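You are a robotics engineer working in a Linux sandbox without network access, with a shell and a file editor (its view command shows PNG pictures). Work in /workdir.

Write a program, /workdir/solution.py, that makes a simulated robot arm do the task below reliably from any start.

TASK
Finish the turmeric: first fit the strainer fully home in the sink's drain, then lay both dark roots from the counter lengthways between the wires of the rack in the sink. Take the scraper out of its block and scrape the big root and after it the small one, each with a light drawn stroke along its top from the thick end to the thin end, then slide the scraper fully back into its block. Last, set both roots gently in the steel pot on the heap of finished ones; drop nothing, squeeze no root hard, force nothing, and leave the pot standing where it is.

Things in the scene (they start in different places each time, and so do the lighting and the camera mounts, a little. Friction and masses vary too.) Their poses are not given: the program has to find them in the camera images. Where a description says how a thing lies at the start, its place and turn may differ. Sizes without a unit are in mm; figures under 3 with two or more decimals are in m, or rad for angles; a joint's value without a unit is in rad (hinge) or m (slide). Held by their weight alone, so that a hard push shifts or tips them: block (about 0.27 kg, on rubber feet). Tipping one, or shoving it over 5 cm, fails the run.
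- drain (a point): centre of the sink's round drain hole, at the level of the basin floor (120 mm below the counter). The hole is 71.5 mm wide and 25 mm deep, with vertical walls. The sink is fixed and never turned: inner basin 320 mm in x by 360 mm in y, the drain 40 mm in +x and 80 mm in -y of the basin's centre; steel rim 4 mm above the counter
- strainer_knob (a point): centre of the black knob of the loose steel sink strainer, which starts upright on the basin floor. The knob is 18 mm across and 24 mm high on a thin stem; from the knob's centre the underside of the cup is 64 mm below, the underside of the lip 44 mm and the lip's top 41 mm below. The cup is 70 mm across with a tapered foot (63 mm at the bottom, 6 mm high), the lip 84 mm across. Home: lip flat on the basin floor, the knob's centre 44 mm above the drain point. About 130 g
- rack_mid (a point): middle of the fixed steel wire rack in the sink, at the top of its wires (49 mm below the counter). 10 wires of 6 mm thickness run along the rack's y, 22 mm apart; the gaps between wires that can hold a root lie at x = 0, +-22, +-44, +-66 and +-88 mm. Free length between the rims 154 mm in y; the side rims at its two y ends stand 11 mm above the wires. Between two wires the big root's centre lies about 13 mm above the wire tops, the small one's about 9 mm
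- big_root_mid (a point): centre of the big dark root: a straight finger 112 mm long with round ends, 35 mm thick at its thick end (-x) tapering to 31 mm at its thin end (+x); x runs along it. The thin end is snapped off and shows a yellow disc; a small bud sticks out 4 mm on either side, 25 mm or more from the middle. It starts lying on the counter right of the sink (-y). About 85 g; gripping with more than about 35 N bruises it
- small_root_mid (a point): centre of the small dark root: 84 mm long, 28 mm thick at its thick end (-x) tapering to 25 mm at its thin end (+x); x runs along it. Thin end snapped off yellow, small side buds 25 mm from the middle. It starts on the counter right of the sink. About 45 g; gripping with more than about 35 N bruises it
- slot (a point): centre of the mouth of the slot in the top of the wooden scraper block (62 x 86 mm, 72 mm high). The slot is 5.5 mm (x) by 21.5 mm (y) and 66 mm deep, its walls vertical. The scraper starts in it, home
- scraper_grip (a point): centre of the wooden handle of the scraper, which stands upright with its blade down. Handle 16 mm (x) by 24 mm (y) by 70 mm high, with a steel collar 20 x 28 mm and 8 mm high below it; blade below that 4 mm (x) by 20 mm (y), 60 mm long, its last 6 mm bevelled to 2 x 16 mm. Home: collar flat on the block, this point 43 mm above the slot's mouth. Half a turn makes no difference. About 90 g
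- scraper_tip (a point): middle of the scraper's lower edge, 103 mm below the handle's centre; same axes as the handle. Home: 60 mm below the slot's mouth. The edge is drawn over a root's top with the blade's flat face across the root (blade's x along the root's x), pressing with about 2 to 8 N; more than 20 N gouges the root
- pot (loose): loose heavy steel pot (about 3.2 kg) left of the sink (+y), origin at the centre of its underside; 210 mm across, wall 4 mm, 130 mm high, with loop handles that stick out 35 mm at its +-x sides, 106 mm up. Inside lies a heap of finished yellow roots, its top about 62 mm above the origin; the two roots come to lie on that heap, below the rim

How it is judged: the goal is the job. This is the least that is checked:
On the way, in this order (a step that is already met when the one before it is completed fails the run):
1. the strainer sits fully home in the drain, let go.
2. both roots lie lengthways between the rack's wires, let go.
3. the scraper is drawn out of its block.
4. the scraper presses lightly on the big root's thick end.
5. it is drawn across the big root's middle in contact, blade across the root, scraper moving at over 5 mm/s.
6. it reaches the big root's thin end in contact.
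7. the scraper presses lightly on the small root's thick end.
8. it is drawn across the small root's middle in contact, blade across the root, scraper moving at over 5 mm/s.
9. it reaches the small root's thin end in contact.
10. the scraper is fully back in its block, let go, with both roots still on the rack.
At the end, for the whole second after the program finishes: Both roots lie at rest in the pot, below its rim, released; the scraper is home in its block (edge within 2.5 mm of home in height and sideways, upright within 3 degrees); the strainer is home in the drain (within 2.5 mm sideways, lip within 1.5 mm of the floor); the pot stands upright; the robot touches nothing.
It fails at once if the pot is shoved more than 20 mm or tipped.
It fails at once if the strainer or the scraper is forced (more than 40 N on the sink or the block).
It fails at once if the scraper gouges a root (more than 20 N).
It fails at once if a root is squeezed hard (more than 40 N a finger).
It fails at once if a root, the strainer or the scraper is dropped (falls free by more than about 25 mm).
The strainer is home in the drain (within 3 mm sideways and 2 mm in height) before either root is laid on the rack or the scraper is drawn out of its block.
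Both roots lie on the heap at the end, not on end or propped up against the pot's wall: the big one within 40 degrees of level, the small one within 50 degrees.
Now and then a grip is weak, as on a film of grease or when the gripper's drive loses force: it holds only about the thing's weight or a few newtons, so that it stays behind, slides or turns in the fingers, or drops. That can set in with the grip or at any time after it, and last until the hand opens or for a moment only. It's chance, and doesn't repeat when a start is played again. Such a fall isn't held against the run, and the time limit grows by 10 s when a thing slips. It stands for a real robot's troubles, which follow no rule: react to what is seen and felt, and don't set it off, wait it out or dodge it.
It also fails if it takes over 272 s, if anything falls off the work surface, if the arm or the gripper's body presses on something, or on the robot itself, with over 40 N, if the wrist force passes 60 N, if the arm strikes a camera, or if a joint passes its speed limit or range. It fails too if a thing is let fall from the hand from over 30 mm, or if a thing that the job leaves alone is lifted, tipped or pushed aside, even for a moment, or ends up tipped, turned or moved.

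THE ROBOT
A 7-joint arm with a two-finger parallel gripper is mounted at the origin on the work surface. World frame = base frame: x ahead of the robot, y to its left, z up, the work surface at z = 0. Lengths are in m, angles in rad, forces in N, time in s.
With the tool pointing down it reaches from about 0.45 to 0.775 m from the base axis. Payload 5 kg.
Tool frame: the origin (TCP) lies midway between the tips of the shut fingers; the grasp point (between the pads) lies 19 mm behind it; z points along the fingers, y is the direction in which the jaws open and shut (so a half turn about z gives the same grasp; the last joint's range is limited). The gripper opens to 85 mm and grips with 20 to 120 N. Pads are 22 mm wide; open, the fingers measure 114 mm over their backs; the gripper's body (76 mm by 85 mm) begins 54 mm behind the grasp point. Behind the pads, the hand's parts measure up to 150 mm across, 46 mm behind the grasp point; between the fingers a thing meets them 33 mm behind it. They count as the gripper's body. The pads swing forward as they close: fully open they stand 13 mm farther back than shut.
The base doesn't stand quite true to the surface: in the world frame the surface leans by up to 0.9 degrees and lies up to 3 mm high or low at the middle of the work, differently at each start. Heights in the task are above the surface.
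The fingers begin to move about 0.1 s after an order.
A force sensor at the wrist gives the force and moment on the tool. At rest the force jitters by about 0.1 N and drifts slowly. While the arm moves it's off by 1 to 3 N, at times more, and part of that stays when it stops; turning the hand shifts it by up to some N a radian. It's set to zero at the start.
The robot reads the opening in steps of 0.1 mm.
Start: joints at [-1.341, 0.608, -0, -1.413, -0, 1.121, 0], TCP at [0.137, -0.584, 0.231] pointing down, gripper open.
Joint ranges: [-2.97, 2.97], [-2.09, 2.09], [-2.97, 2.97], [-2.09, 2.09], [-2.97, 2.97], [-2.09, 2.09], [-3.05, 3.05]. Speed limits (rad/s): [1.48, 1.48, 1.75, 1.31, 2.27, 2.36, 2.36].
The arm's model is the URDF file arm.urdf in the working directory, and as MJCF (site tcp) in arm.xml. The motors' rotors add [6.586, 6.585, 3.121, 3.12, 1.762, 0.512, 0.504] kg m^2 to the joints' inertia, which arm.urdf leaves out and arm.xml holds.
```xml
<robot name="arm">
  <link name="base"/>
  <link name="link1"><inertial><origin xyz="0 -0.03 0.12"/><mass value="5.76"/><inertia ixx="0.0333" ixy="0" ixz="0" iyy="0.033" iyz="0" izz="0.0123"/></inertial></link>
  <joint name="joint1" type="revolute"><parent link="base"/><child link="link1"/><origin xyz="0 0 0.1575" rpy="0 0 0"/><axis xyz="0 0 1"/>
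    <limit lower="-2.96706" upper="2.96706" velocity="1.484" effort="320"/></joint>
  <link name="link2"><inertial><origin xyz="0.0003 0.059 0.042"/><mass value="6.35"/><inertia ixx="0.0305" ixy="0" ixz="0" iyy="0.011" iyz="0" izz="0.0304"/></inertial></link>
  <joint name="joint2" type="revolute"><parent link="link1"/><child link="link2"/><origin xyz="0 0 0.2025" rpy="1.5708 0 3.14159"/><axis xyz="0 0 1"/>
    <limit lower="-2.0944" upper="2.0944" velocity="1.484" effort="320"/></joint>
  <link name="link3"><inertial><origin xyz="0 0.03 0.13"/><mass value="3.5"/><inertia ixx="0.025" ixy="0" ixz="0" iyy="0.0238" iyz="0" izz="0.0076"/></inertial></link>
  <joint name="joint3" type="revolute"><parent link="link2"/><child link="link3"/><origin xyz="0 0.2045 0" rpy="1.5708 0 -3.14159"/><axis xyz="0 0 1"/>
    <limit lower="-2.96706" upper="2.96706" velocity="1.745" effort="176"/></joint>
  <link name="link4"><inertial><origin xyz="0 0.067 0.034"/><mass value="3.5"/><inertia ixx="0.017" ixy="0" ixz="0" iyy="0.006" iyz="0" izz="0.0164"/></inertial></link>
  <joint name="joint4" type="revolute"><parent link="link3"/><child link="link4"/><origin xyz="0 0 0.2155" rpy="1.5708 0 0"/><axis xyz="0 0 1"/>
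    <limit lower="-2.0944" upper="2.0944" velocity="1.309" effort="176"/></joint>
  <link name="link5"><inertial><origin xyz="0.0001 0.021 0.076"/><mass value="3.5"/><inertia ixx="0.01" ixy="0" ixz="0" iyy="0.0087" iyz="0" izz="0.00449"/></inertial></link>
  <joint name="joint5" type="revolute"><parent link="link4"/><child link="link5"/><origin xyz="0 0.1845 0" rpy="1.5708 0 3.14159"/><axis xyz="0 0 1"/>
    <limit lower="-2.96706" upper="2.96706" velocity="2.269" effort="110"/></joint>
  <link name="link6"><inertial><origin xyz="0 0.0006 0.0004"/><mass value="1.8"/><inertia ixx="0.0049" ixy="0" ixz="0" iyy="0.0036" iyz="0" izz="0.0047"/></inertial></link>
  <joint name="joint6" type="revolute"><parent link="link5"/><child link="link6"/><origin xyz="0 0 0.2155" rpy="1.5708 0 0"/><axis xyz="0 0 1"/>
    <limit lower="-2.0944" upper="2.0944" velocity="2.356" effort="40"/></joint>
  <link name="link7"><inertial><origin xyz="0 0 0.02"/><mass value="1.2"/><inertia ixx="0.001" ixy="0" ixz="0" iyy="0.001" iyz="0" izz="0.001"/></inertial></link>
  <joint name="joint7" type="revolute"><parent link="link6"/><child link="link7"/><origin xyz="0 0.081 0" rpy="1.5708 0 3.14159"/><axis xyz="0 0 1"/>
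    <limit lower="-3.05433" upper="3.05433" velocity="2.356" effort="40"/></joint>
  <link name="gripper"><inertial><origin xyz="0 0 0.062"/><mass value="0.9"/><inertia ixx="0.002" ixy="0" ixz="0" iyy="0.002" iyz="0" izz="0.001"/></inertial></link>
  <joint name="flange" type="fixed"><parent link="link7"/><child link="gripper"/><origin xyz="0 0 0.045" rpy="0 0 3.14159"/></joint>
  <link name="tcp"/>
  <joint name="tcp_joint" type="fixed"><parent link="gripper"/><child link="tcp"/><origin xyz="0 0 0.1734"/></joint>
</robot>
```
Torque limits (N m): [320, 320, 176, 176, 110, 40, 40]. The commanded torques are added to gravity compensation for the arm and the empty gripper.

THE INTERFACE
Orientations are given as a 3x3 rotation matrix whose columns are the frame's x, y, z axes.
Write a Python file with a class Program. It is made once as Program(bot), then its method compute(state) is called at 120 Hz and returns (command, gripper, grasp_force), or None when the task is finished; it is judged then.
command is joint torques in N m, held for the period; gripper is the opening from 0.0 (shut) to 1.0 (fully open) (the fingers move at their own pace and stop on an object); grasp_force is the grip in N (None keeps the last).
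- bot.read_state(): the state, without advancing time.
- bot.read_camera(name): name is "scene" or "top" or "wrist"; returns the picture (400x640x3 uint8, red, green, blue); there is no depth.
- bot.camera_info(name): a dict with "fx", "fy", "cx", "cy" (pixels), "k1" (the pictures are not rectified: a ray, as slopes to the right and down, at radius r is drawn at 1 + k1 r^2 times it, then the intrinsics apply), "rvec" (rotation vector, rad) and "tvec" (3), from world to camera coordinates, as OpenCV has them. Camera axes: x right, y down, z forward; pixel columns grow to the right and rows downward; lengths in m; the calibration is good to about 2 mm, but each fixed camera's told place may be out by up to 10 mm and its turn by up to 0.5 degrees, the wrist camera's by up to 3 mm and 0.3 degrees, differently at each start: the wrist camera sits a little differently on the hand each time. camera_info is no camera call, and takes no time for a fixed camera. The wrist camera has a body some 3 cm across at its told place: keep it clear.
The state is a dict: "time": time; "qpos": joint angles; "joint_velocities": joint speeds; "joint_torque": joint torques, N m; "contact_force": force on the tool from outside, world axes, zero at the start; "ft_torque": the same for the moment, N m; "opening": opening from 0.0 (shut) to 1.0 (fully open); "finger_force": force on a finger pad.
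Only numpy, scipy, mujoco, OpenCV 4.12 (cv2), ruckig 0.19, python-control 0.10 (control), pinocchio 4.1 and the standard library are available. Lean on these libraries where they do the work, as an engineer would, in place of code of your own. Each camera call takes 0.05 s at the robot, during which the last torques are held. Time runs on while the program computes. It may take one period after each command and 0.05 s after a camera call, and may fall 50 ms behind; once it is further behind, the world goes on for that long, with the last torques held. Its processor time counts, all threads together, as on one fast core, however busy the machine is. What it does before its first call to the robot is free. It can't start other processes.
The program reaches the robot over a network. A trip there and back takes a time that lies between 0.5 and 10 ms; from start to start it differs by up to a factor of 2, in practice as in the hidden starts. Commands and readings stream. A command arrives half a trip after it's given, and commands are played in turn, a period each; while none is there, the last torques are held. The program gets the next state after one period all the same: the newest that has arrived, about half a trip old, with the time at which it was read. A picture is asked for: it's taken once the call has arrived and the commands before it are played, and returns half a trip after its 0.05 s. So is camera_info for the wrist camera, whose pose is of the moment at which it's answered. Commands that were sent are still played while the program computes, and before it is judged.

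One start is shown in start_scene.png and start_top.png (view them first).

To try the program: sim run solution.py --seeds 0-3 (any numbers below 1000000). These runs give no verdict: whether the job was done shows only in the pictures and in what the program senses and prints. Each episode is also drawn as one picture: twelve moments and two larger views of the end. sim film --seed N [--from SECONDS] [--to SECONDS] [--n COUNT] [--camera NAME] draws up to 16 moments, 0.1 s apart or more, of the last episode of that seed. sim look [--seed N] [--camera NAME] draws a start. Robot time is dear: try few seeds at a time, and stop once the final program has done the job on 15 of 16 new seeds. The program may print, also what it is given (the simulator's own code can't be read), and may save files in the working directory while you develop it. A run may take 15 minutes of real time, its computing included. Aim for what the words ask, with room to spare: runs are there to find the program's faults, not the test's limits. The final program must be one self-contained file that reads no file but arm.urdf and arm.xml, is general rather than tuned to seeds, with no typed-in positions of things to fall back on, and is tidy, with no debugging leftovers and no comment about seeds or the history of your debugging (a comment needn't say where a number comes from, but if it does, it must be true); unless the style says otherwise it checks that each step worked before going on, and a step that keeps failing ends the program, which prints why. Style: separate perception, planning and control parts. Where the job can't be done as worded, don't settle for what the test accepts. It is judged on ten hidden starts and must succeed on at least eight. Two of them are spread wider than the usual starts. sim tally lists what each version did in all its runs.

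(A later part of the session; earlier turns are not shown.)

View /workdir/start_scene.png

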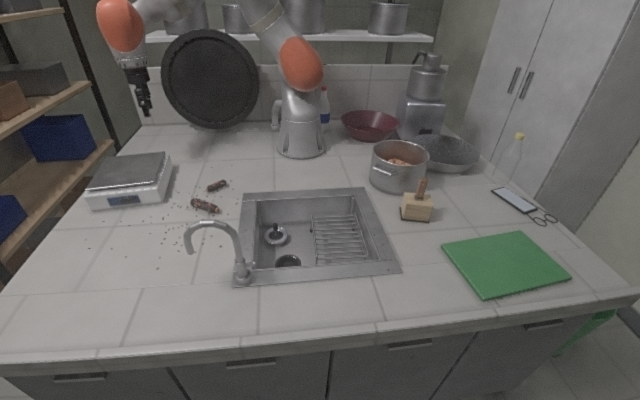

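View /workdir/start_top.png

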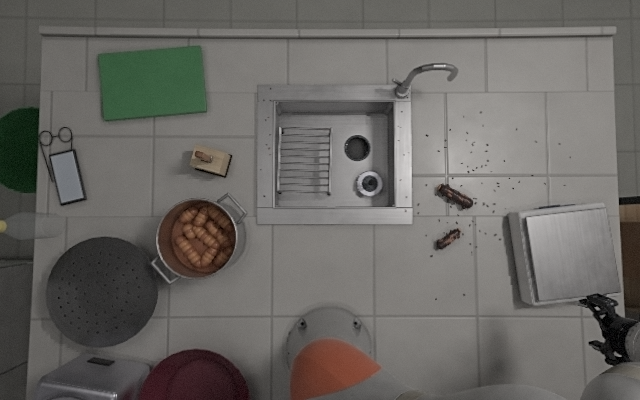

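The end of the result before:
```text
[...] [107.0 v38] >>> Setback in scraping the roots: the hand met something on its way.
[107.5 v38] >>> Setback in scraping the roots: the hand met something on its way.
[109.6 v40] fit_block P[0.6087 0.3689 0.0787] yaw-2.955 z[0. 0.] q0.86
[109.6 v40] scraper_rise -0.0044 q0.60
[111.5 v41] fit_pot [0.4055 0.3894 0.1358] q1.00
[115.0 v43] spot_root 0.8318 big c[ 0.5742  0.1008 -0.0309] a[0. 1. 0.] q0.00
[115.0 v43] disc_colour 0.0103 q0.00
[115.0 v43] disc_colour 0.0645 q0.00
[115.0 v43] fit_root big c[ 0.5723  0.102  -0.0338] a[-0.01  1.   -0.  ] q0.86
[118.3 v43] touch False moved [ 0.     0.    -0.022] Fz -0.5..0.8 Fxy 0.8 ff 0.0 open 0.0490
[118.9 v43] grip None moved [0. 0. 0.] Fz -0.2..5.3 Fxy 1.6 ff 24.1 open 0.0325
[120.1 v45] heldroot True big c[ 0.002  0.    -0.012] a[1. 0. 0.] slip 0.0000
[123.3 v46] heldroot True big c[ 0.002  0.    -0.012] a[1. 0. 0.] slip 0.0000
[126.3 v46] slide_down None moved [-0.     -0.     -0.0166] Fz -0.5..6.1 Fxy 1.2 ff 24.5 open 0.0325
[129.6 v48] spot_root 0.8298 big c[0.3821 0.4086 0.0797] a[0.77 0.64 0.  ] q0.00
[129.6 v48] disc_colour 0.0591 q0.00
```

```bash
cd /workdir; grep "v5[3-9]\]" dev/data/5298.txt | grep -v disc; dev/py -c "
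from lib import *
L,A=load(5298);trace(L,151,162);L,B=load(4061);trace(L,106,108.5,'dev/p2.png');sheet(A[54:58]+B[38:40],6,crop=(60,380,200,450),z=1)
cv2.imwrite('dev/m.png',np.vstack([cv2.imread('dev/m.png'),cv2.resize(np.hstack([cv2.imread('dev/p.png'),cv2.imread('dev/p2.png')]),(1500,1100),interpolation=cv2.INTER_AREA)]))"; sim film --seed 517 --from 152 --to 161 --n 12 --camera wrist; sim film --seed 522 --from 106.3 --to 107.8 --n 12 --camera wrist
```

View /workdir/dev/m.png

```text
[148.0 v53] spot_root 0.8432 big c[ 0.5856  0.1039 -0.0343] a[0. 1. 0.] q0.00
[148.0 v53] fit_root big c[ 0.5844  0.1038 -0.0332] a[ 0.03  1.   -0.  ] q0.85
[151.3 v53] touch False moved [ 0.     0.    -0.022] Fz -0.6..0.9 Fxy 0.7 ff 0.0 open 0.0490
[152.0 v53] grip None moved [0. 0. 0.] Fz -0.0..4.4 Fxy 1.8 ff 24.0 open 0.0325
[153.2 v55] heldroot True big c[0.002 0.    0.005] a[1.   0.   0.01] slip 0.0175
[153.2 v55] >>> Setback in setting the roots in the pot: the big root slid in the fingers.
[159.2 v55] touch True moved [ 0.      0.     -0.0447] Fz -5.3..7.0 Fxy 2.6 ff 41.8 open 0.0327
[160.2 v55] >>> Setback in setting the roots in the pot: the hand met something on its way.
[160.7 v55] >>> Setback in setting the roots in the pot: the hand met something on its way.
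[163.4 v57] spot_root 0.8610 big c[ 0.5834  0.1028 -0.0332] a[0. 1. 0.] q0.00
[163.4 v57] fit_root big c[ 0.5843  0.1036 -0.0347] a[ 0.03  1.   -0.  ] q0.85
[166.8 v57] touch False moved [ 0.     0.    -0.022] Fz -0.5..1.1 Fxy 0.8 ff 0.0 open 0.0490
[167.4 v57] grip None moved [0. 0. 0.] Fz -0.2..4.6 Fxy 1.2 ff 23.9 open 0.0325
[168.6 v59] heldroot True big c[ 0.002   0.     -0.0119] a[ 1.  0. -0.] slip 0.0001
picture: /workdir/pics/part_2_517.png
picture: /workdir/pics/part_3_522.png
```

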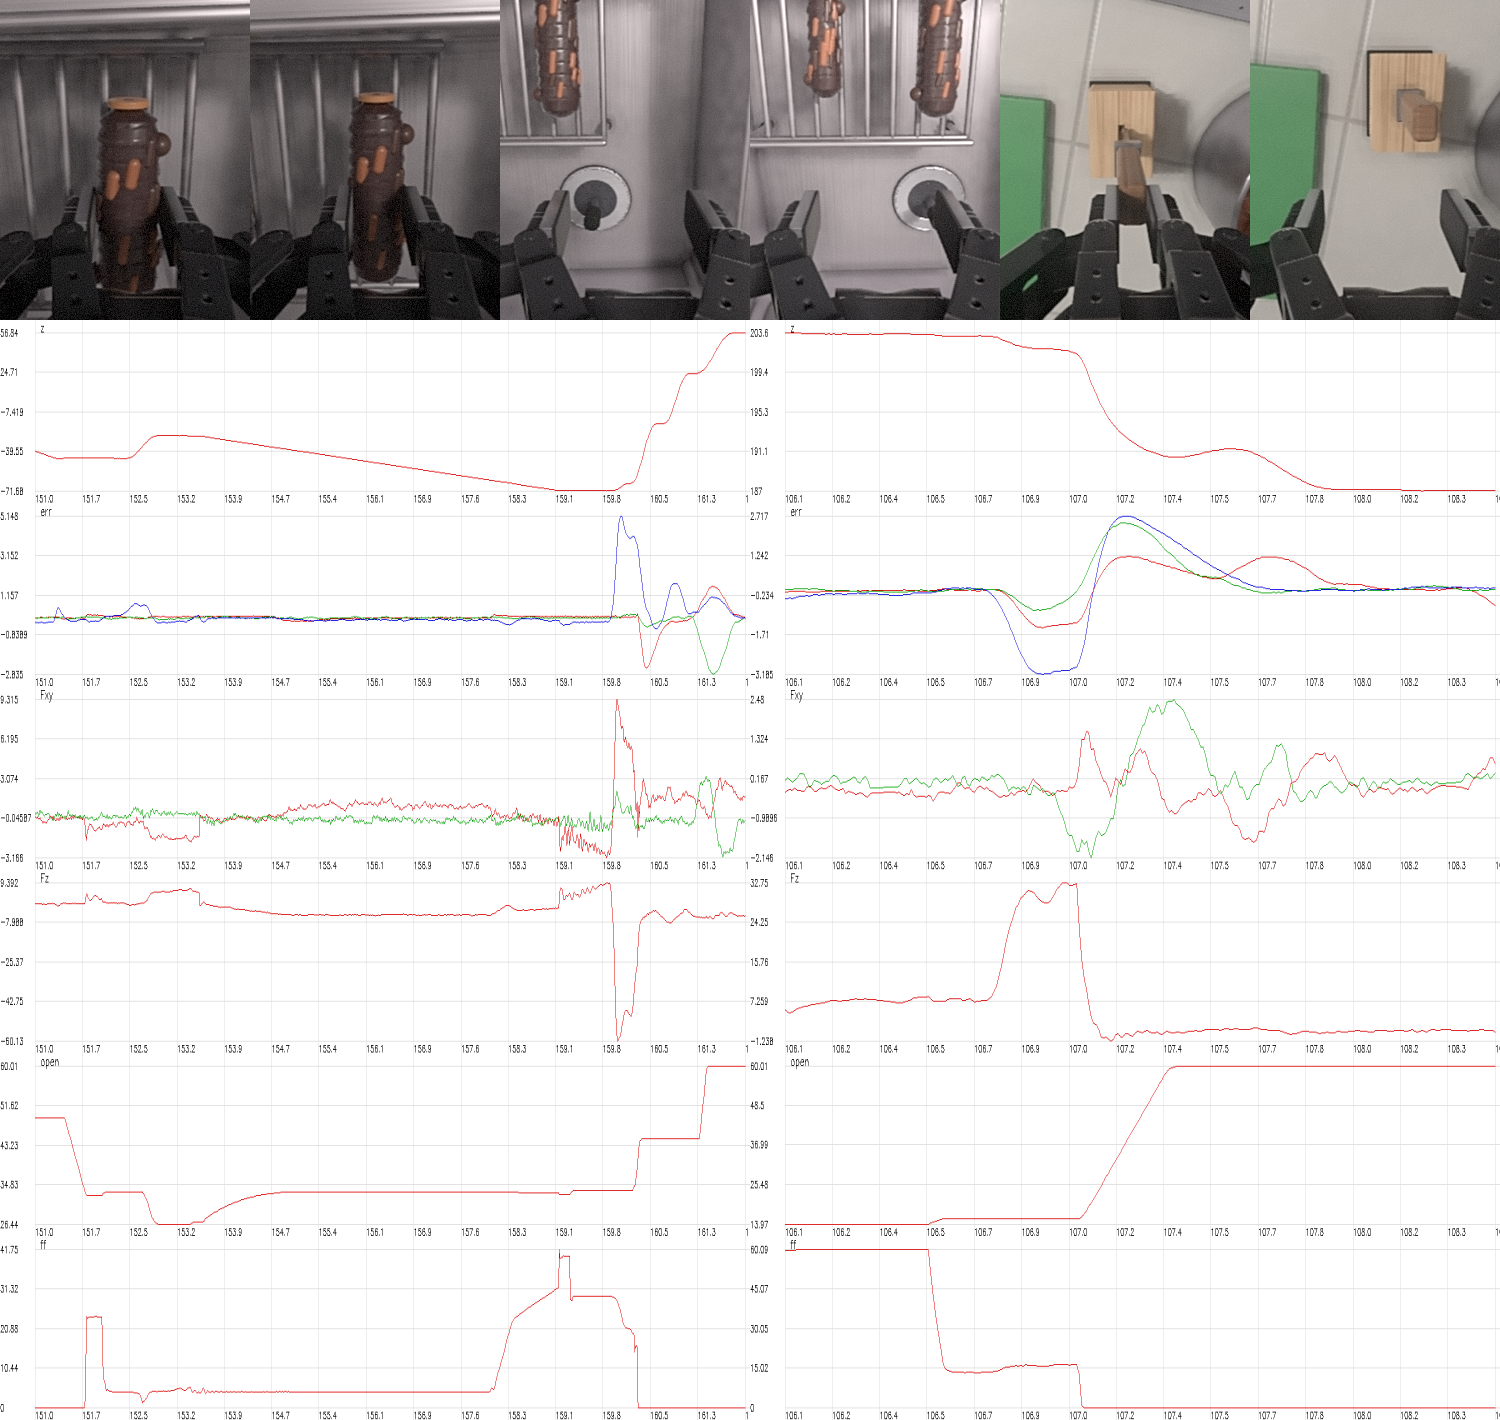

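```bash
cd /workdir; dev/py - <<'E'
from ed import *
sub(2,'''        yield from self.spread(goal)
''','''        yield from self.spread(goal)
        if self.opening < goal - 0.002:   # the fingers' backs have met something; do not wedge them
            yield from self.spread(self.opening - 0.001)
''')
sub(3,'''            yield from arm.release(0.0015)
            yield from arm.move(arm.target.shifted((0.003 - slide) * UP), speed=0.04)
''','''            yield from arm.spread(2 * HANDLE_HALF[0] + 0.002)
            yield from arm.touch(slide - 0.003, 0.025, threshold=6)
''')
sub(3,"arm.touch(arm.target.p[2] - self.scene.drain[2], 0.008, threshold=1.5)","arm.touch(arm.target.p[2] - self.put_down_height, 0.01, threshold=1.5)")
sub(3,'''            self.carried = None
        if arm.grip_lost''','''            self.put_down_height = self.scene.lowest_for_fingers(arm.target.p, root.name)
            self.carried = None
        if arm.grip_lost''')
sub(3,"        self.carried = None    #","        self.put_down_height = None   # how low the fingertips may go to put their load back\n        self.carried = None    #")
sub(3,"    def gaps(self):",'''    def lowest_for_fingers(self, point, without):
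        """Height at which a descent must end, as a weak grip does not feel its load land."""
        if self.in_pot(point):
            return self.pot[2] - POT_HEIGHT + HEAP_HEIGHT - 0.016
        return self.heights(point[None], 0.0, without)[0] - 0.002

    def gaps(self):''')
sub(3,"        yield from arm.slide_down(tool_over(-doubt - 0.005).p[2], force=2.5, speed=0.01)","        lowest = self.scene.lowest_for_fingers(seat.p, name)\n        yield from arm.slide_down(lowest, force=2.5, speed=0.01)")
sub(3,"        yield from arm.grip(2 * root.radius, ROOT_GRIP)\n","        yield from arm.grip(2 * root.radius, ROOT_GRIP)\n        self.put_down_height = arm.target.p[2]\n")
sub(3,"        yield from arm.grip(KNOB_WIDTH, STRAINER_GRIP)\n","        yield from arm.grip(KNOB_WIDTH, STRAINER_GRIP)\n        self.put_down_height = grasp.p[2]\n")
sub(3,"        scene.strainer = Pose(seated, np.eye(3))\n","        self.put_down_height = home.p[2]\n")
sub(3,"home.p[2] - 0.005, force=6","home.p[2] - 0.004, force=6")
E
cat src/[0-4]*.py > solution.py; awk 'length>100{print FILENAME": "FNR": "length}' src/*; cat src/3_plan.py
```

```text
src/1_perc.py: 346: 101
src/3_plan.py: 312: 101
src/3_plan.py: 577: 102
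src/3_plan.py: 657: 101
src/3_plan.py: 673: 104
# ======================================================================================
# Planning
# ======================================================================================

ROOT_GRIP, STRAINER_GRIP, SCRAPER_GRIP = 24.0, 40.0, 60.0   # N
STROKE_FORCE, STROKE_SPEED = 5.3, 0.016
STEEPEST = {BIG_ROOT.name: np.radians(35), SMALL_ROOT.name: np.radians(42)}   # on the heap
SLOT_SEARCH = [(0, 0)] * 3 + [(0, 0.004), (0, -0.004), (0.0025, 0), (-0.0025, 0)]
LOOKING_OPENING = 0.06
WRIST_POINTS = np.vstack([0.05 * RING[::8] - 0.175 * UP, 0.08 * RING[::8] - 0.25 * UP])


def level_distance(points, centre):
    return np.linalg.norm((points - centre)[..., :2], axis=-1)


class Scene:
    """What is known of the things' places."""

    def __init__(self):
        self.drain = None
        self.strainer = None   # pose of the top of the lip
        self.rack = None
        self.pot = None        # centre of the rim
        self.slot = None
        self.scraper_home = True
        self.roots = {}

    @property
    def basin(self):
        """Centre of the basin at the level of the counter."""
        return self.drain - DRAIN_IN_BASIN

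    def other_roots(self, name):
        return [root for root in self.roots.values() if root.name != name]

    def heights(self, points, margin, without=None):
        """Top of whatever stands within a level margin of each point, but for one root."""
        x, y, _ = (points - self.basin).T
        counter = self.basin[2]
        from_pot = level_distance(points, self.pot) - POT_INNER_RADIUS
        from_slot = level_distance(points, self.slot.p)
        things = [
            ((abs(x) > BASIN_HALF[0] - margin) | (abs(y) > BASIN_HALF[1] - margin),
             counter + SINK_RIM),
            # The tap stands behind the basin, on the drain's side.
            ((x > BASIN_HALF[0] + 0.005 - margin) & (y < margin - 0.16), counter + 0.21),
            ((from_pot > -margin) & (from_pot < 0.045 + margin), self.pot[2]),
            (from_slot < 0.053 + margin, self.slot.p[2]),
            ((from_slot < 0.025 + margin) & self.scraper_home,
             self.slot.p[2] + HANDLE_OVER_SLOT + HANDLE_HALF[2])]
        if self.rack is not None:
            across, along, _ = np.abs(self.rack.local(points)).T
            wide = across < WIRE_COUNT * WIRE_PITCH / 2 - 0.007 + margin
            things += [
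                (wide & (along < RACK_HALF_LENGTH + margin), self.rack.p[2]),
                (wide & (abs(along - RACK_HALF_LENGTH) < WIRE_RADIUS + margin),
                 self.rack.p[2] + RACK_RIM),
                (level_distance(points, self.strainer.p) < KNOB_WIDTH / 2 + margin,
                 self.strainer.p[2] + KNOB_OVER_LIP + KNOB_HEIGHT / 2)]
        for root in self.other_roots(without):
            things += [(level_distance(points, point) < root.radius + margin,
                        point[2] + root.radius) for point in root.spine()]
        return np.max([np.where(near, top, self.drain[2]) for near, top in things], axis=0)

    def crowding(self, points, without=None):
        """A cost for coming down on these points: 0 with room to spare, over 10 in collision."""
        return sum(cost * np.any(self.heights(points, margin, without) > points[:, 2])
                   for margin, cost in ((0.0, 10), (0.003, 3), (0.007, 1), (0.012, 0.4)))

    def lowest_for_fingers(self, point, without):
        """Height at which a descent must end, as a weak grip does not feel its load land."""
        if self.in_pot(point):
            return self.pot[2] - POT_HEIGHT + HEAP_HEIGHT - 0.016
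        return self.heights(point[None], 0.0, without)[0] - 0.002

    def gaps(self):
        offsets = (np.arange(WIRE_COUNT - 1) - (WIRE_COUNT - 2) / 2) * WIRE_PITCH
        return self.rack.apply(offsets[:, None] * EX)

    @staticmethod
    def seat_height(root):
        """Height of a root's centre above the wire tops when it lies between two."""
        return np.sqrt((root.radius + WIRE_RADIUS) ** 2 - (WIRE_PITCH / 2) ** 2) - WIRE_RADIUS

    def is_racked(self, root):
        x, y, z = self.rack.local(root.centre)
        return (np.abs(self.rack.local(self.gaps())[:, 0] - x).min() < 0.005
                and abs(y) + root.length / 2 < RACK_HALF_LENGTH
                and abs(z - self.seat_height(root)) < 0.012
                and abs(root.axis @ self.rack.R[:, 0]) < 0.12 and abs(root.axis[2]) < 0.2)

    def in_pot(self, point):
        return level_distance(point, self.pot) < POT_INNER_RADIUS

    def root_channel(self, point):
        """The picture channel in which a root stands out against what lies below a point."""
        return "dull" if self.in_pot(point) else "warm"


class Hand:
    """Takes the hand about the scene, clear of what stands in it."""

    def __init__(self, arm, cameras, scene):
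        self.arm, self.cameras, self.scene = arm, cameras, scene
        self.standoffs = [0.06, 0.085, 0.04]   # how far the hand stands back from what it views

    def change_viewpoint(self):
        """Take the next pictures from a little elsewhere, in case glare spoiled the last."""
        self.standoffs.append(self.standoffs.pop(0))

    def points(self, opening):
        """Points on the outside of the gripper, the wrist and the camera, in the tool frame."""
        camera = self.cameras.mount.p + 0.02 * np.array(list(product((-1, 1), repeat=3)))
        corners = np.unique(np.vstack(hand_parts(opening)), axis=0)
        return np.vstack([corners, np.unique(corners * (0, 1, 1), axis=0), camera, WRIST_POINTS])

    def turning(self, pose):
        """How far the last joint has to turn to reach a pose."""
        return abs(wrap(heading(pose.p) - heading(pose.R[:, 0])) - self.arm.q[6])

    def cheapest(self, options):
        """The pose that costs least among the (cost, pose) pairs that the arm can reach."""
        for cost, pose in sorted(options, key=lambda option: option[0]):
            if cost < 14 and all(self.arm.model.solve(pose.shifted(z * UP)) is not None
                                 for z in (0, 0.05)):
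                return pose
        raise StepFailed("the hand has no room or reach there")

    def travel(self, goal, opening=None, load=(), headroom=0.025, without=None):
        """Rise as far as needed, set the fingers, cross over and come down.

        load is points of the held thing in the tool frame.
        """
        arm = self.arm
        body = np.vstack([self.points(max(arm.opening, opening or 0)), *load])
        path = path_between(arm.target, goal)
        swept = np.vstack([path(s).at_height(0).apply(body) for s in np.linspace(0, 1, 20)])
        tops = np.maximum(self.scene.heights(swept, 0.022, without), self.scene.basin[2])
        cruise = np.max(tops - swept[:, 2]) + headroom
        if arm.target.p[2] < cruise - 0.003:
            yield from arm.move(arm.target.at_height(cruise))
        if opening is not None:
            arm.finger_order = opening
        if goal.p[2] < cruise - 0.003:
            yield from arm.move(goal.at_height(cruise))
        yield from arm.move(goal)

    def look(self, point, yaw, height, side=0.0, opening=FULL_OPENING):
        """Wrist picture of a point from above, with the fingertips a given height over it."""
        place = point + turn(yaw * UP) @ (-self.standoffs[0], side, height)
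        radius = np.hypot(*place[:2])
        place[:2] *= np.clip(radius, 0.445, 0.75) / radius
        yaw = heading(place) + np.clip(wrap(yaw - heading(place)), -2.9, 2.9)
        yield from self.travel(Pose(place, pointing_down(yaw)), opening)
        return (yield from self.cameras.wrist())

    def look_twice(self, point, yaw, height):
        """Two pictures from either side of a point, the nearer first."""
        across = 0.05 * direction(yaw + np.pi / 2)
        middle = point - self.standoffs[0] * direction(yaw)
        inner = min(np.hypot(*(middle + s * across)[:2]) for s in (-1, 1))
        point = point + np.clip(0.445 - inner, 0, 0.05) * direction(heading(point))
        side = np.copysign(0.05, (self.arm.target.p - point) @ across)
        first = yield from self.look(point, yaw, height, side, LOOKING_OPENING)
        return [first, (yield from self.look(point, yaw, height, -side, LOOKING_OPENING))]

    def yaw_along(self, point, axis):
        """Of the two ways to line the hand up with an axis, the easier one."""
        def cost(yaw):
            strain = max(0, abs(wrap(yaw - heading(point))) - 2.0)
            return self.turning(Pose(point, pointing_down(yaw))) + 10 * strain

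        return min(heading(axis), heading(-axis), key=cost)


class Job:
    """The steps of the task, each checked and tried again if it did not work."""

    def __init__(self, bot, arm):
        self.arm = arm
        self.cameras = Cameras(bot, arm)
        self.scene = Scene()
        self.hand = Hand(arm, self.cameras, self.scene)
        self.strainer_seen = True   # false from gripping it until it has been seen again
        self.roots_told_apart = False
        self.put_down_height = None   # how low the fingertips may go to put their load back
        self.carried = None    # name of the root in the fingers
        self.astray = set()    # names of roots that left the fingers unseen
        self.scraper = None    # the HeldScraper while it is in the fingers
        self.roots_disturbed = False   # whether the scraper has been near since they were seen
        self.unscraped = [BIG_ROOT.name, SMALL_ROOT.name]

    def run(self):
        yield from self.persist("finding the things", self.survey)
        yield from self.persist("measuring the sink", self.measure_sink)
        yield from self.persist("seating the strainer", self.seat_strainer)
        yield from self.persist("measuring the rack", self.measure_rack)
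        yield from self.persist("laying the roots on the rack", self.rack_roots, tries=6)
        yield from self.persist("scraping the roots", self.scrape_roots, tries=5)
        yield from self.persist("measuring the pot", self.measure_pot)
        yield from self.persist("setting the roots in the pot", self.pot_roots, tries=6)
        print("Done: the strainer and the scraper are home and both scraped roots are in the pot.")

    def persist(self, title, step, tries=4):
        for _ in range(tries):
            try:
                yield from self.free_hand()
                return (yield from step())
            except StepFailed as failure:
                reason = f"{title}: {failure}"
                print(f"Setback in {reason}.")
                self.hand.change_viewpoint()
        raise JobFailed(f"{tries} tries failed at {reason}")

    def free_hand(self):
        """After a setback, put down whatever the hand still holds."""
        arm = self.arm
        if self.carried:
            root = self.scene.roots[self.carried]
            self.scene.roots[root.name] = root.at(arm.target.p, root.axis)
            self.astray.add(root.name)
            self.put_down_height = self.scene.lowest_for_fingers(arm.target.p, root.name)
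            self.carried = None
        if arm.grip_lost:
            arm.held_width = None
        if arm.held_width and self.scraper:
            yield from self.stow_scraper()
        elif arm.held_width:
            yield from arm.tare()
            yield from arm.touch(arm.target.p[2] - self.put_down_height, 0.01, threshold=1.5)
            yield from arm.release(0.012)
        self.scraper = None

    # ---- Measuring ----

    def survey(self):
        """Rough places of everything, from the top camera."""
        scene = self.scene
        top = yield from self.cameras.fixed("top")
        scene.drain = spot_drain(top)
        scene.pot = spot_pot(top, scene.basin)
        left = scene.basin + (-0.06, BASIN_HALF[1] + 0.27, 2 * BLOCK_HALF[2])
        scene.slot = spot_block([top], left, 0.32, scene.pot)
        yield from self.arm.steady()
        scene.roots = {}
        for root in (BIG_ROOT, SMALL_ROOT):
            right = scene.basin + (-0.08, -BASIN_HALF[1] - 0.2, root.radius)
            score, found = spot_root([top], root, right, 0.32, scene.roots.values(), scene.pot,
                                     "swarthy")
            if score < 0.3:
                raise StepFailed(f"the {root.name} is not to be seen on the counter")
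            scene.roots[root.name] = found

    def measure_sink(self):
        """Measure the drain and the strainer, and the wrist camera's mount along with them."""
        arm, cameras, scene = self.arm, self.cameras, self.scene
        floor = scene.drain - DRAIN_IN_BASIN[0] * EX
        views = []
        for quarter, height in ((-1, 0.24), (-1, 0.15), (0, 0.17), (1, 0.15)):
            back = 0.03 * EX * (quarter == 0)
            views.append((yield from self.hand.look(floor - back, quarter * np.pi / 2, height)))
        flange, scene.strainer, mount = calibrate_on_sink(views, cameras.mount, scene.drain)
        drain = flange.p - FLANGE_HEIGHT * UP
        # What the top camera got wrong about the drain, it got wrong about the rest too.
        error = (drain - scene.drain) * (1, 1, 0)
        scene.drain, scene.pot, scene.slot = drain, scene.pot + error, scene.slot.shifted(error)
        scene.roots = {r.name: r.at(r.centre + error, r.axis) for r in scene.roots.values()}

        # Downward views cannot tell how high the camera sits on the hand; a touch can.
        top = scene.strainer.p[2] + KNOB_OVER_LIP + KNOB_HEIGHT / 2
        yield from self.hand.travel(self.knob_grasp().at_height(top + 0.008), opening=0.0)
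        yield from arm.tare()
        if not (yield from arm.touch(0.016, 0.006)):
            raise StepFailed("the strainer's knob was not felt where it was seen")
        rise = (arm.pose.p[2] - top) * UP
        cameras.mount = mount.shifted(-rise)
        scene.drain, scene.strainer = scene.drain + rise, scene.strainer.shifted(rise)
        yield from arm.move(arm.target.shifted(0.005 * UP))

    def measure_rack(self):
        middle = self.scene.basin + (0, BASIN_HALF[1] / 2, -RACK_DEPTH)
        views = yield from self.hand.look_twice(middle, np.pi / 2, 0.11)
        self.scene.rack = locate_rack(views, self.scene.basin)

    def measure_pot(self):
        view = yield from self.hand.look(self.scene.pot, heading(self.scene.pot), 0.08)
        self.scene.pot = fit_pot(view, self.scene.pot)

    # ---- Strainer ----

    def knob_grasp(self):
        """Grasp on the knob that keeps clear of the basin's walls, there and over the drain."""
        scene = self.scene
        tips = scene.strainer.apply(KNOB_OVER_LIP * UP) - 0.017 * UP
        home = scene.drain + (LIP_THICKNESS + KNOB_OVER_LIP - 0.017) * UP
        body = self.hand.points(0.04)
        poses = [Pose(tips, pointing_down(yaw)) for yaw in np.arange(8) * np.pi / 4]
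        return self.hand.cheapest(
            (scene.crowding(np.vstack([pose.apply(body), Pose(home, pose.R).apply(body)]))
< truncated lines 306-420 >
...asp across a root's balance point: from straight above if there is room."""
        body = self.hand.points(opening)
        slope = np.arcsin(root.axis[2])
        options = []
        for roll, pitch in sorted(product((0, -0.25, 0.25, -0.5, 0.5), (0, -0.3, 0.3)),
                                  key=np.linalg.norm):
            for sign, shift in product((1, -1), (0, -0.01, 0.01)):
                axes = (pointing_down(heading(sign * root.axis))
                        @ turn(sign * slope * EY) @ turn(roll * EX) @ turn(pitch * EY))
                depth = root.radius - 0.0045 - 0.008 * (abs(roll) + abs(pitch))
                pose = Pose(root.centre + (shift - 0.002) * root.axis + depth * axes[:, 2], axes)
                points = pose.apply(body)
                points[:, 2] = np.maximum(points[:, 2], root.centre[2] + 0.002)
                cost = 3 * (abs(roll) + abs(pitch)) + 60 * abs(shift)
                cost += 0.1 * self.hand.turning(pose) + self.scene.crowding(points, root.name)
                options.append((cost, pose))
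                if cost < 0.35 and self.arm.model.solve(pose.shifted(0.05 * UP)) is not None:
                    return pose
                yield
        return self.hand.cheapest(options)

    def watch_root(self, held):
        """Update a root's pose in the hand."""
        view = yield from self.cameras.wrist()
        if not held.update(view, self.scene.root_channel(view.tool.p)):
            raise StepFailed(f"the {held.root.name} is not in the fingers as it should be")

    def pick_root(self, root):
        """Lift a root a little and see that it came along; returns it as a HeldRoot."""
        arm = self.arm
        opening = 2 * root.radius + 0.016
        grasp = yield from self.root_grasp(root, opening)
        yield from self.hand.travel(grasp.shifted(-0.022 * grasp.R[:, 2]), opening)
        yield from arm.tare()
        if (yield from arm.touch(0.022, 0.018, threshold=3, way=grasp.R[:, 2])):
            yield from arm.move(arm.target.shifted(-0.003 * grasp.R[:, 2]))
            if arm.target.local(root.centre)[2] > -0.002:
                raise StepFailed(f"the fingers met something beside the {root.name}")
        yield from arm.grip(2 * root.radius, ROOT_GRIP)
        self.put_down_height = arm.target.p[2]
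        root = root.moved(arm.target.inverse())
        root = root.at(root.centre * (1, 0, 1), unit(root.axis * (1, 0, 1)))
        held = HeldRoot((yield from self.cameras.wrist()), root)
        yield from arm.move(arm.target.shifted(0.018 * UP), speed=0.06)
        yield from self.watch_root(held)
        if held.slip > 0.003:
            raise StepFailed(f"the {root.name} slid in the fingers")
        if arm.grip_weak:
            raise StepFailed(f"the grip on the {root.name} is weak")
        self.carried = root.name
        return held

    def lay_root(self, held, seat, doubt):
        """Set the held root down by feel, level, its centre on seat give or take doubt in height.

        The seat's axes are those of an upright hand lined up with the root.
        """
        arm, name = self.arm, held.root.name

        def tool_over(height):
            """Tool pose with the root as level as the hand can make it, its low end this high."""
            pitch = np.arctan(held.root.axis[2] / held.root.axis[0])
            axes = seat.R @ turn(np.clip(pitch, -0.45, 0.45) * (abs(pitch) > 0.07) * EY)
            droop = abs(axes[2] @ held.root.axis) * (held.root.length / 2 - held.root.radius)
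            return Pose(seat.p + (height + droop) * UP - axes @ held.root.centre, axes)

        underside = held.root.spine(3) + held.root.radius * UP
        yield from self.hand.travel(tool_over(doubt + 0.03), load=[underside], headroom=0.035,
                                    without=name)
        yield from self.watch_root(held)
        if held.slip > 0.003:
            print(f"The {name} has shifted in the fingers; allowing for that.")
            doubt += 0.006
        yield from arm.move(tool_over(doubt), speed=0.08)
        yield from arm.tare()
        lowest = self.scene.lowest_for_fingers(seat.p, name)
        yield from arm.slide_down(lowest, force=2.5, speed=0.01)
        arm.check_grip()
        yield from arm.release(0.012)
        self.scene.roots[name] = held.root.moved(arm.target)
        self.carried = None

    def rack_seat(self, root):
        """A gap between wires that is well clear of the basin's walls and of the other root."""
        scene = self.scene
        middle = np.clip(scene.rack.p[0], scene.basin[0] - 0.025, scene.basin[0] + 0.025)
        wanted = middle + 2 * WIRE_PITCH * (1 if root.name == BIG_ROOT.name else -1)
        other, = scene.other_roots(root.name)

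        def cost(gap):
            spine = root.at(gap, scene.rack.R[:, 1]).spine()
            room = level_distance(spine[:, None], other.spine()).min()
            return abs(gap[0] - wanted) + 10 * max(0, 0.06 - room)

        return Pose(min(scene.gaps(), key=cost) + scene.seat_height(root) * UP,
                    pointing_down(heading(scene.rack.R[:, 1])))

    def check_rack(self, names):
        """Measure the roots that should lie on the rack and see that they do."""
        scene = self.scene
        middle = np.mean([scene.roots[name].centre for name in names], axis=0)
        views = yield from self.hand.look_twice(middle, np.pi / 2, 0.08)
        for root in [self.fit_root_in(views, name, 0.08) for name in names]:
            if not scene.is_racked(root):
                raise StepFailed(f"the {root.name} does not lie between two wires")

    def rack_roots(self):
        scene = self.scene

        def racked(name):
            return name not in self.astray and scene.is_racked(scene.roots[name])

        for name in sorted(scene.roots, key=lambda name: name not in self.astray):
            if racked(name):
                continue
            root = yield from self.measure_root(name)
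            if not racked(name):
                held = yield from self.pick_root(root)
                yield from self.lay_root(held, self.rack_seat(root), doubt=0.011)
            yield from self.check_rack([n for n in scene.roots if n == name or racked(n)])

    def rerack_roots(self):
        if self.roots_disturbed:
            self.roots_disturbed = False
            yield from self.check_rack(list(self.scene.roots))
        yield from self.rack_roots()

    def heap_seat(self, root):
        """A place on the heap, beside its middle, clear of the wall and of the other root."""
        scene = self.scene
        middle = scene.pot + (HEAP_HEIGHT - POT_HEIGHT + root.radius - 0.006) * UP
        flanks = [root.at(side * root.radius * EY, EX).spine() for side in (-1, 1)]
        ends = root.length / 2 * np.array([EX, -EX])
        body = np.vstack([self.hand.points(2 * root.radius + 0.012) + 0.01 * UP, *flanks, ends])
        options = []
        for swing, side in product(np.arange(-3, 4) * np.pi / 6,
                                   (-0.036, -0.028, -0.02, -0.01, 0, 0.01, 0.02, 0.028, 0.036)):
            axes = pointing_down(heading(scene.pot) + swing)
            for along in (0, -0.02, 0.02, 0.032):
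                pose = Pose(middle + axes @ (along, side, 0), axes)
                cost = 30 * abs(abs(side) - 0.026) + 30 * abs(along) + 0.1 * abs(swing)
                options.append((cost + scene.crowding(pose.apply(body), root.name), pose))
            yield
        return self.hand.cheapest(options)

    def pot_roots(self):
        scene = self.scene

        def inside(name):
            return name not in self.astray and scene.in_pot(scene.roots[name].centre)

        def potted(name):
            return inside(name) and abs(scene.roots[name].axis[2]) < np.sin(STEEPEST[name])

        for name in sorted(scene.roots, key=lambda name: name not in self.astray):
            if potted(name):
                continue
            root = yield from self.measure_root(name)
            if not potted(name):
                seat = yield from self.heap_seat(root)
                held = yield from self.pick_root(root)
                yield from self.lay_root(held, seat, doubt=0.018)
            views = yield from self.hand.look_twice(scene.pot, heading(self.arm.target.R[:, 0]), 0.05)
            for other in filter(inside, scene.roots):
                self.fit_root_in(views, other)
        for name in scene.roots:
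            if not potted(name):
                raise StepFailed(f"the {name} does not lie flat on the heap")

    # ---- Scraper ----

    def watch_scraper(self, resting_on=None):
        """Update the scraper's pose in the hand."""
        self.arm.check_grip()
        if not self.scraper.update((yield from self.cameras.wrist()), resting_on):
            raise StepFailed("the scraper's handle is not to be seen between the fingers")

    def check_scraper(self):
        yield from self.watch_scraper()
        if self.scraper.slip > 0.005:
            self.arm.slipping = True
            raise StepFailed(f"the scraper slid {self.scraper.slip * 1e3:.0f} mm in the fingers")
        if self.arm.grip_weak:
            raise StepFailed("the grip on the scraper is weak")

    def measure_block(self):
        """Measure the slot; returns whether the scraper is seen home in it."""
        scene = self.scene
        scene.scraper_home = True
        yaw = self.hand.yaw_along(scene.slot.p, scene.slot.R[:, 1])
        views = yield from self.hand.look_twice(scene.slot.p, yaw, 0.11)
        scene.slot = fit_block(views, spot_block(views, scene.slot.p, 0.1, scene.pot))
        rise = scraper_rise(views, scene.slot)
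        return rise is not None and rise < 0.002

    def grip_scraper(self):
        arm, scene = self.arm, self.scene
        home = scene.slot.shifted(HANDLE_OVER_SLOT * UP)
        yaw = self.hand.yaw_along(home.p, home.R[:, 1])
        grasp = Pose(home.p - 0.012 * UP, pointing_down(yaw))
        arm.finger_order = 0.036
        yield from arm.move(grasp.shifted(0.07 * UP))
        yield from arm.move(grasp, speed=0.06)
        yield from arm.tare()
        yield from arm.grip(2 * HANDLE_HALF[0], SCRAPER_GRIP)
        self.scraper = HeldScraper((yield from self.cameras.wrist()), grasp.inverse() @ home)
        scene.scraper_home = False

    def draw_scraper(self):
        yield from self.grip_scraper()
        for distance in (0.012, 0.056):
            yield from self.arm.slide_up(distance, 0.035)
            yield from self.check_scraper()

    def carry_scraper(self, goal):
        # The headroom allows for the length of handle that could slide through the fingers.
        yield from self.hand.travel(goal, load=[self.scraper.edge], headroom=0.04)

    def stroke(self, root):
        """One light stroke along a root's top, from the thick end to the thin end."""
        arm = self.arm
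        wires = self.scene.rack.R[:, 1]
        way = np.sign(root.axis @ wires) * wires
        axes = pointing_down(self.hand.yaw_along(root.centre, np.cross(UP, way)))
        start = Pose(root.thick_end + root.thick_radius * UP - axes @ self.scraper.edge, axes)
        yield from self.carry_scraper(start.shifted(0.04 * UP))
        yield from self.check_scraper()
        self.roots_disturbed = True
        yield from arm.tare()
        if (yield from arm.touch(0.033, 0.03)):
            raise StepFailed(f"the scraper met something above the {root.name}")
        yield from arm.tare()
        contact = 0.0
        if (yield from arm.touch(0.014, 0.006, threshold=1.5)):
            length = np.linalg.norm(root.thin_end - root.thick_end) + 0.001
            contact = yield from arm.draw(way, length, STROKE_FORCE, STROKE_SPEED)
        yield from arm.move(arm.target.shifted(0.02 * UP))
        yield from self.check_scraper()
        if contact < 0.95:
            raise StepFailed(f"the scraper lost touch with the {root.name}")

    def deepen_grip(self):
        """With the scraper standing upright on its edge, take back what slid through the fingers."""
        arm, scraper = self.arm, self.scraper
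        slide = scraper.pose.p[2] - scraper.first.p[2]
        if slide > 0.02 and (arm.target @ scraper.pose).R[2, 2] > np.cos(0.05):
            yield from arm.spread(2 * HANDLE_HALF[0] + 0.002)
            yield from arm.touch(slide - 0.003, 0.025, threshold=6)
            yield from arm.grip(2 * HANDLE_HALF[0], SCRAPER_GRIP)
            yield from self.watch_scraper(resting_on=self.scene.slot.p[2])

    def stow_scraper(self):
        """Slide the scraper home, feeling along the slot if the edge lands on the block."""
        arm, slot, scraper = self.arm, self.scene.slot, self.scraper
        blade = HANDLE_TO_EDGE - HANDLE_OVER_SLOT

        def tool_for(offset, height):
            """Tool pose with the scraper upright and its edge this high over the slot."""
            return Pose(slot.apply((*offset, height + HANDLE_TO_EDGE)), slot.R) @ scraper.pose.inverse()

        def edge():
            return slot.local(arm.target.apply(scraper.edge))

        yield from self.watch_scraper()
        if min(np.hypot(*edge()[:2]), level_distance(arm.target.p, slot.p)) > 0.02:
            yield from self.carry_scraper(tool_for((0, 0), 0.04))
            yield from self.watch_scraper()
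        for miss, offset in enumerate(SLOT_SEARCH):
            if edge()[2] > 0.002:
                height = max(edge()[2], 0.008) if scraper.slip else 0.008
                yield from arm.move(tool_for(offset, height), speed=0.06)
            yield from arm.tare()
            yield from arm.slide_down(tool_for(offset, -blade - 0.01).p[2], force=4, speed=0.013)
            yield from self.watch_scraper()
            if -0.008 < edge()[2] + blade < 0.012:
                yield from arm.release(0.02)
                self.scraper, self.scene.scraper_home = None, True
                return
            if edge()[2] > -0.025:
                yield from self.watch_scraper(resting_on=slot.p[2])
                if miss == 1:
                    yield from self.deepen_grip()
            yield from arm.slide_up(max(0.008 - edge()[2], 0.004), 0.03)
        raise StepFailed("the scraper does not go into its slot")

    def scrape_roots(self):
        if not self.scene.scraper_home and not (yield from self.measure_block()):
            raise JobFailed("the scraper fell out of the hand, and cannot be taken up lying down")
        if self.unscraped:
            if self.roots_disturbed:
                yield from self.persist("seeing to the roots on the rack", self.rerack_roots)
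            yield from self.measure_block()
            yield from self.draw_scraper()
            while self.unscraped:
                yield from self.stroke(self.scene.roots[self.unscraped[0]])
                del self.unscraped[0]
            yield from self.stow_scraper()
        if not (yield from self.measure_block()):
            yield from self.grip_scraper()
            yield from self.stow_scraper()
```

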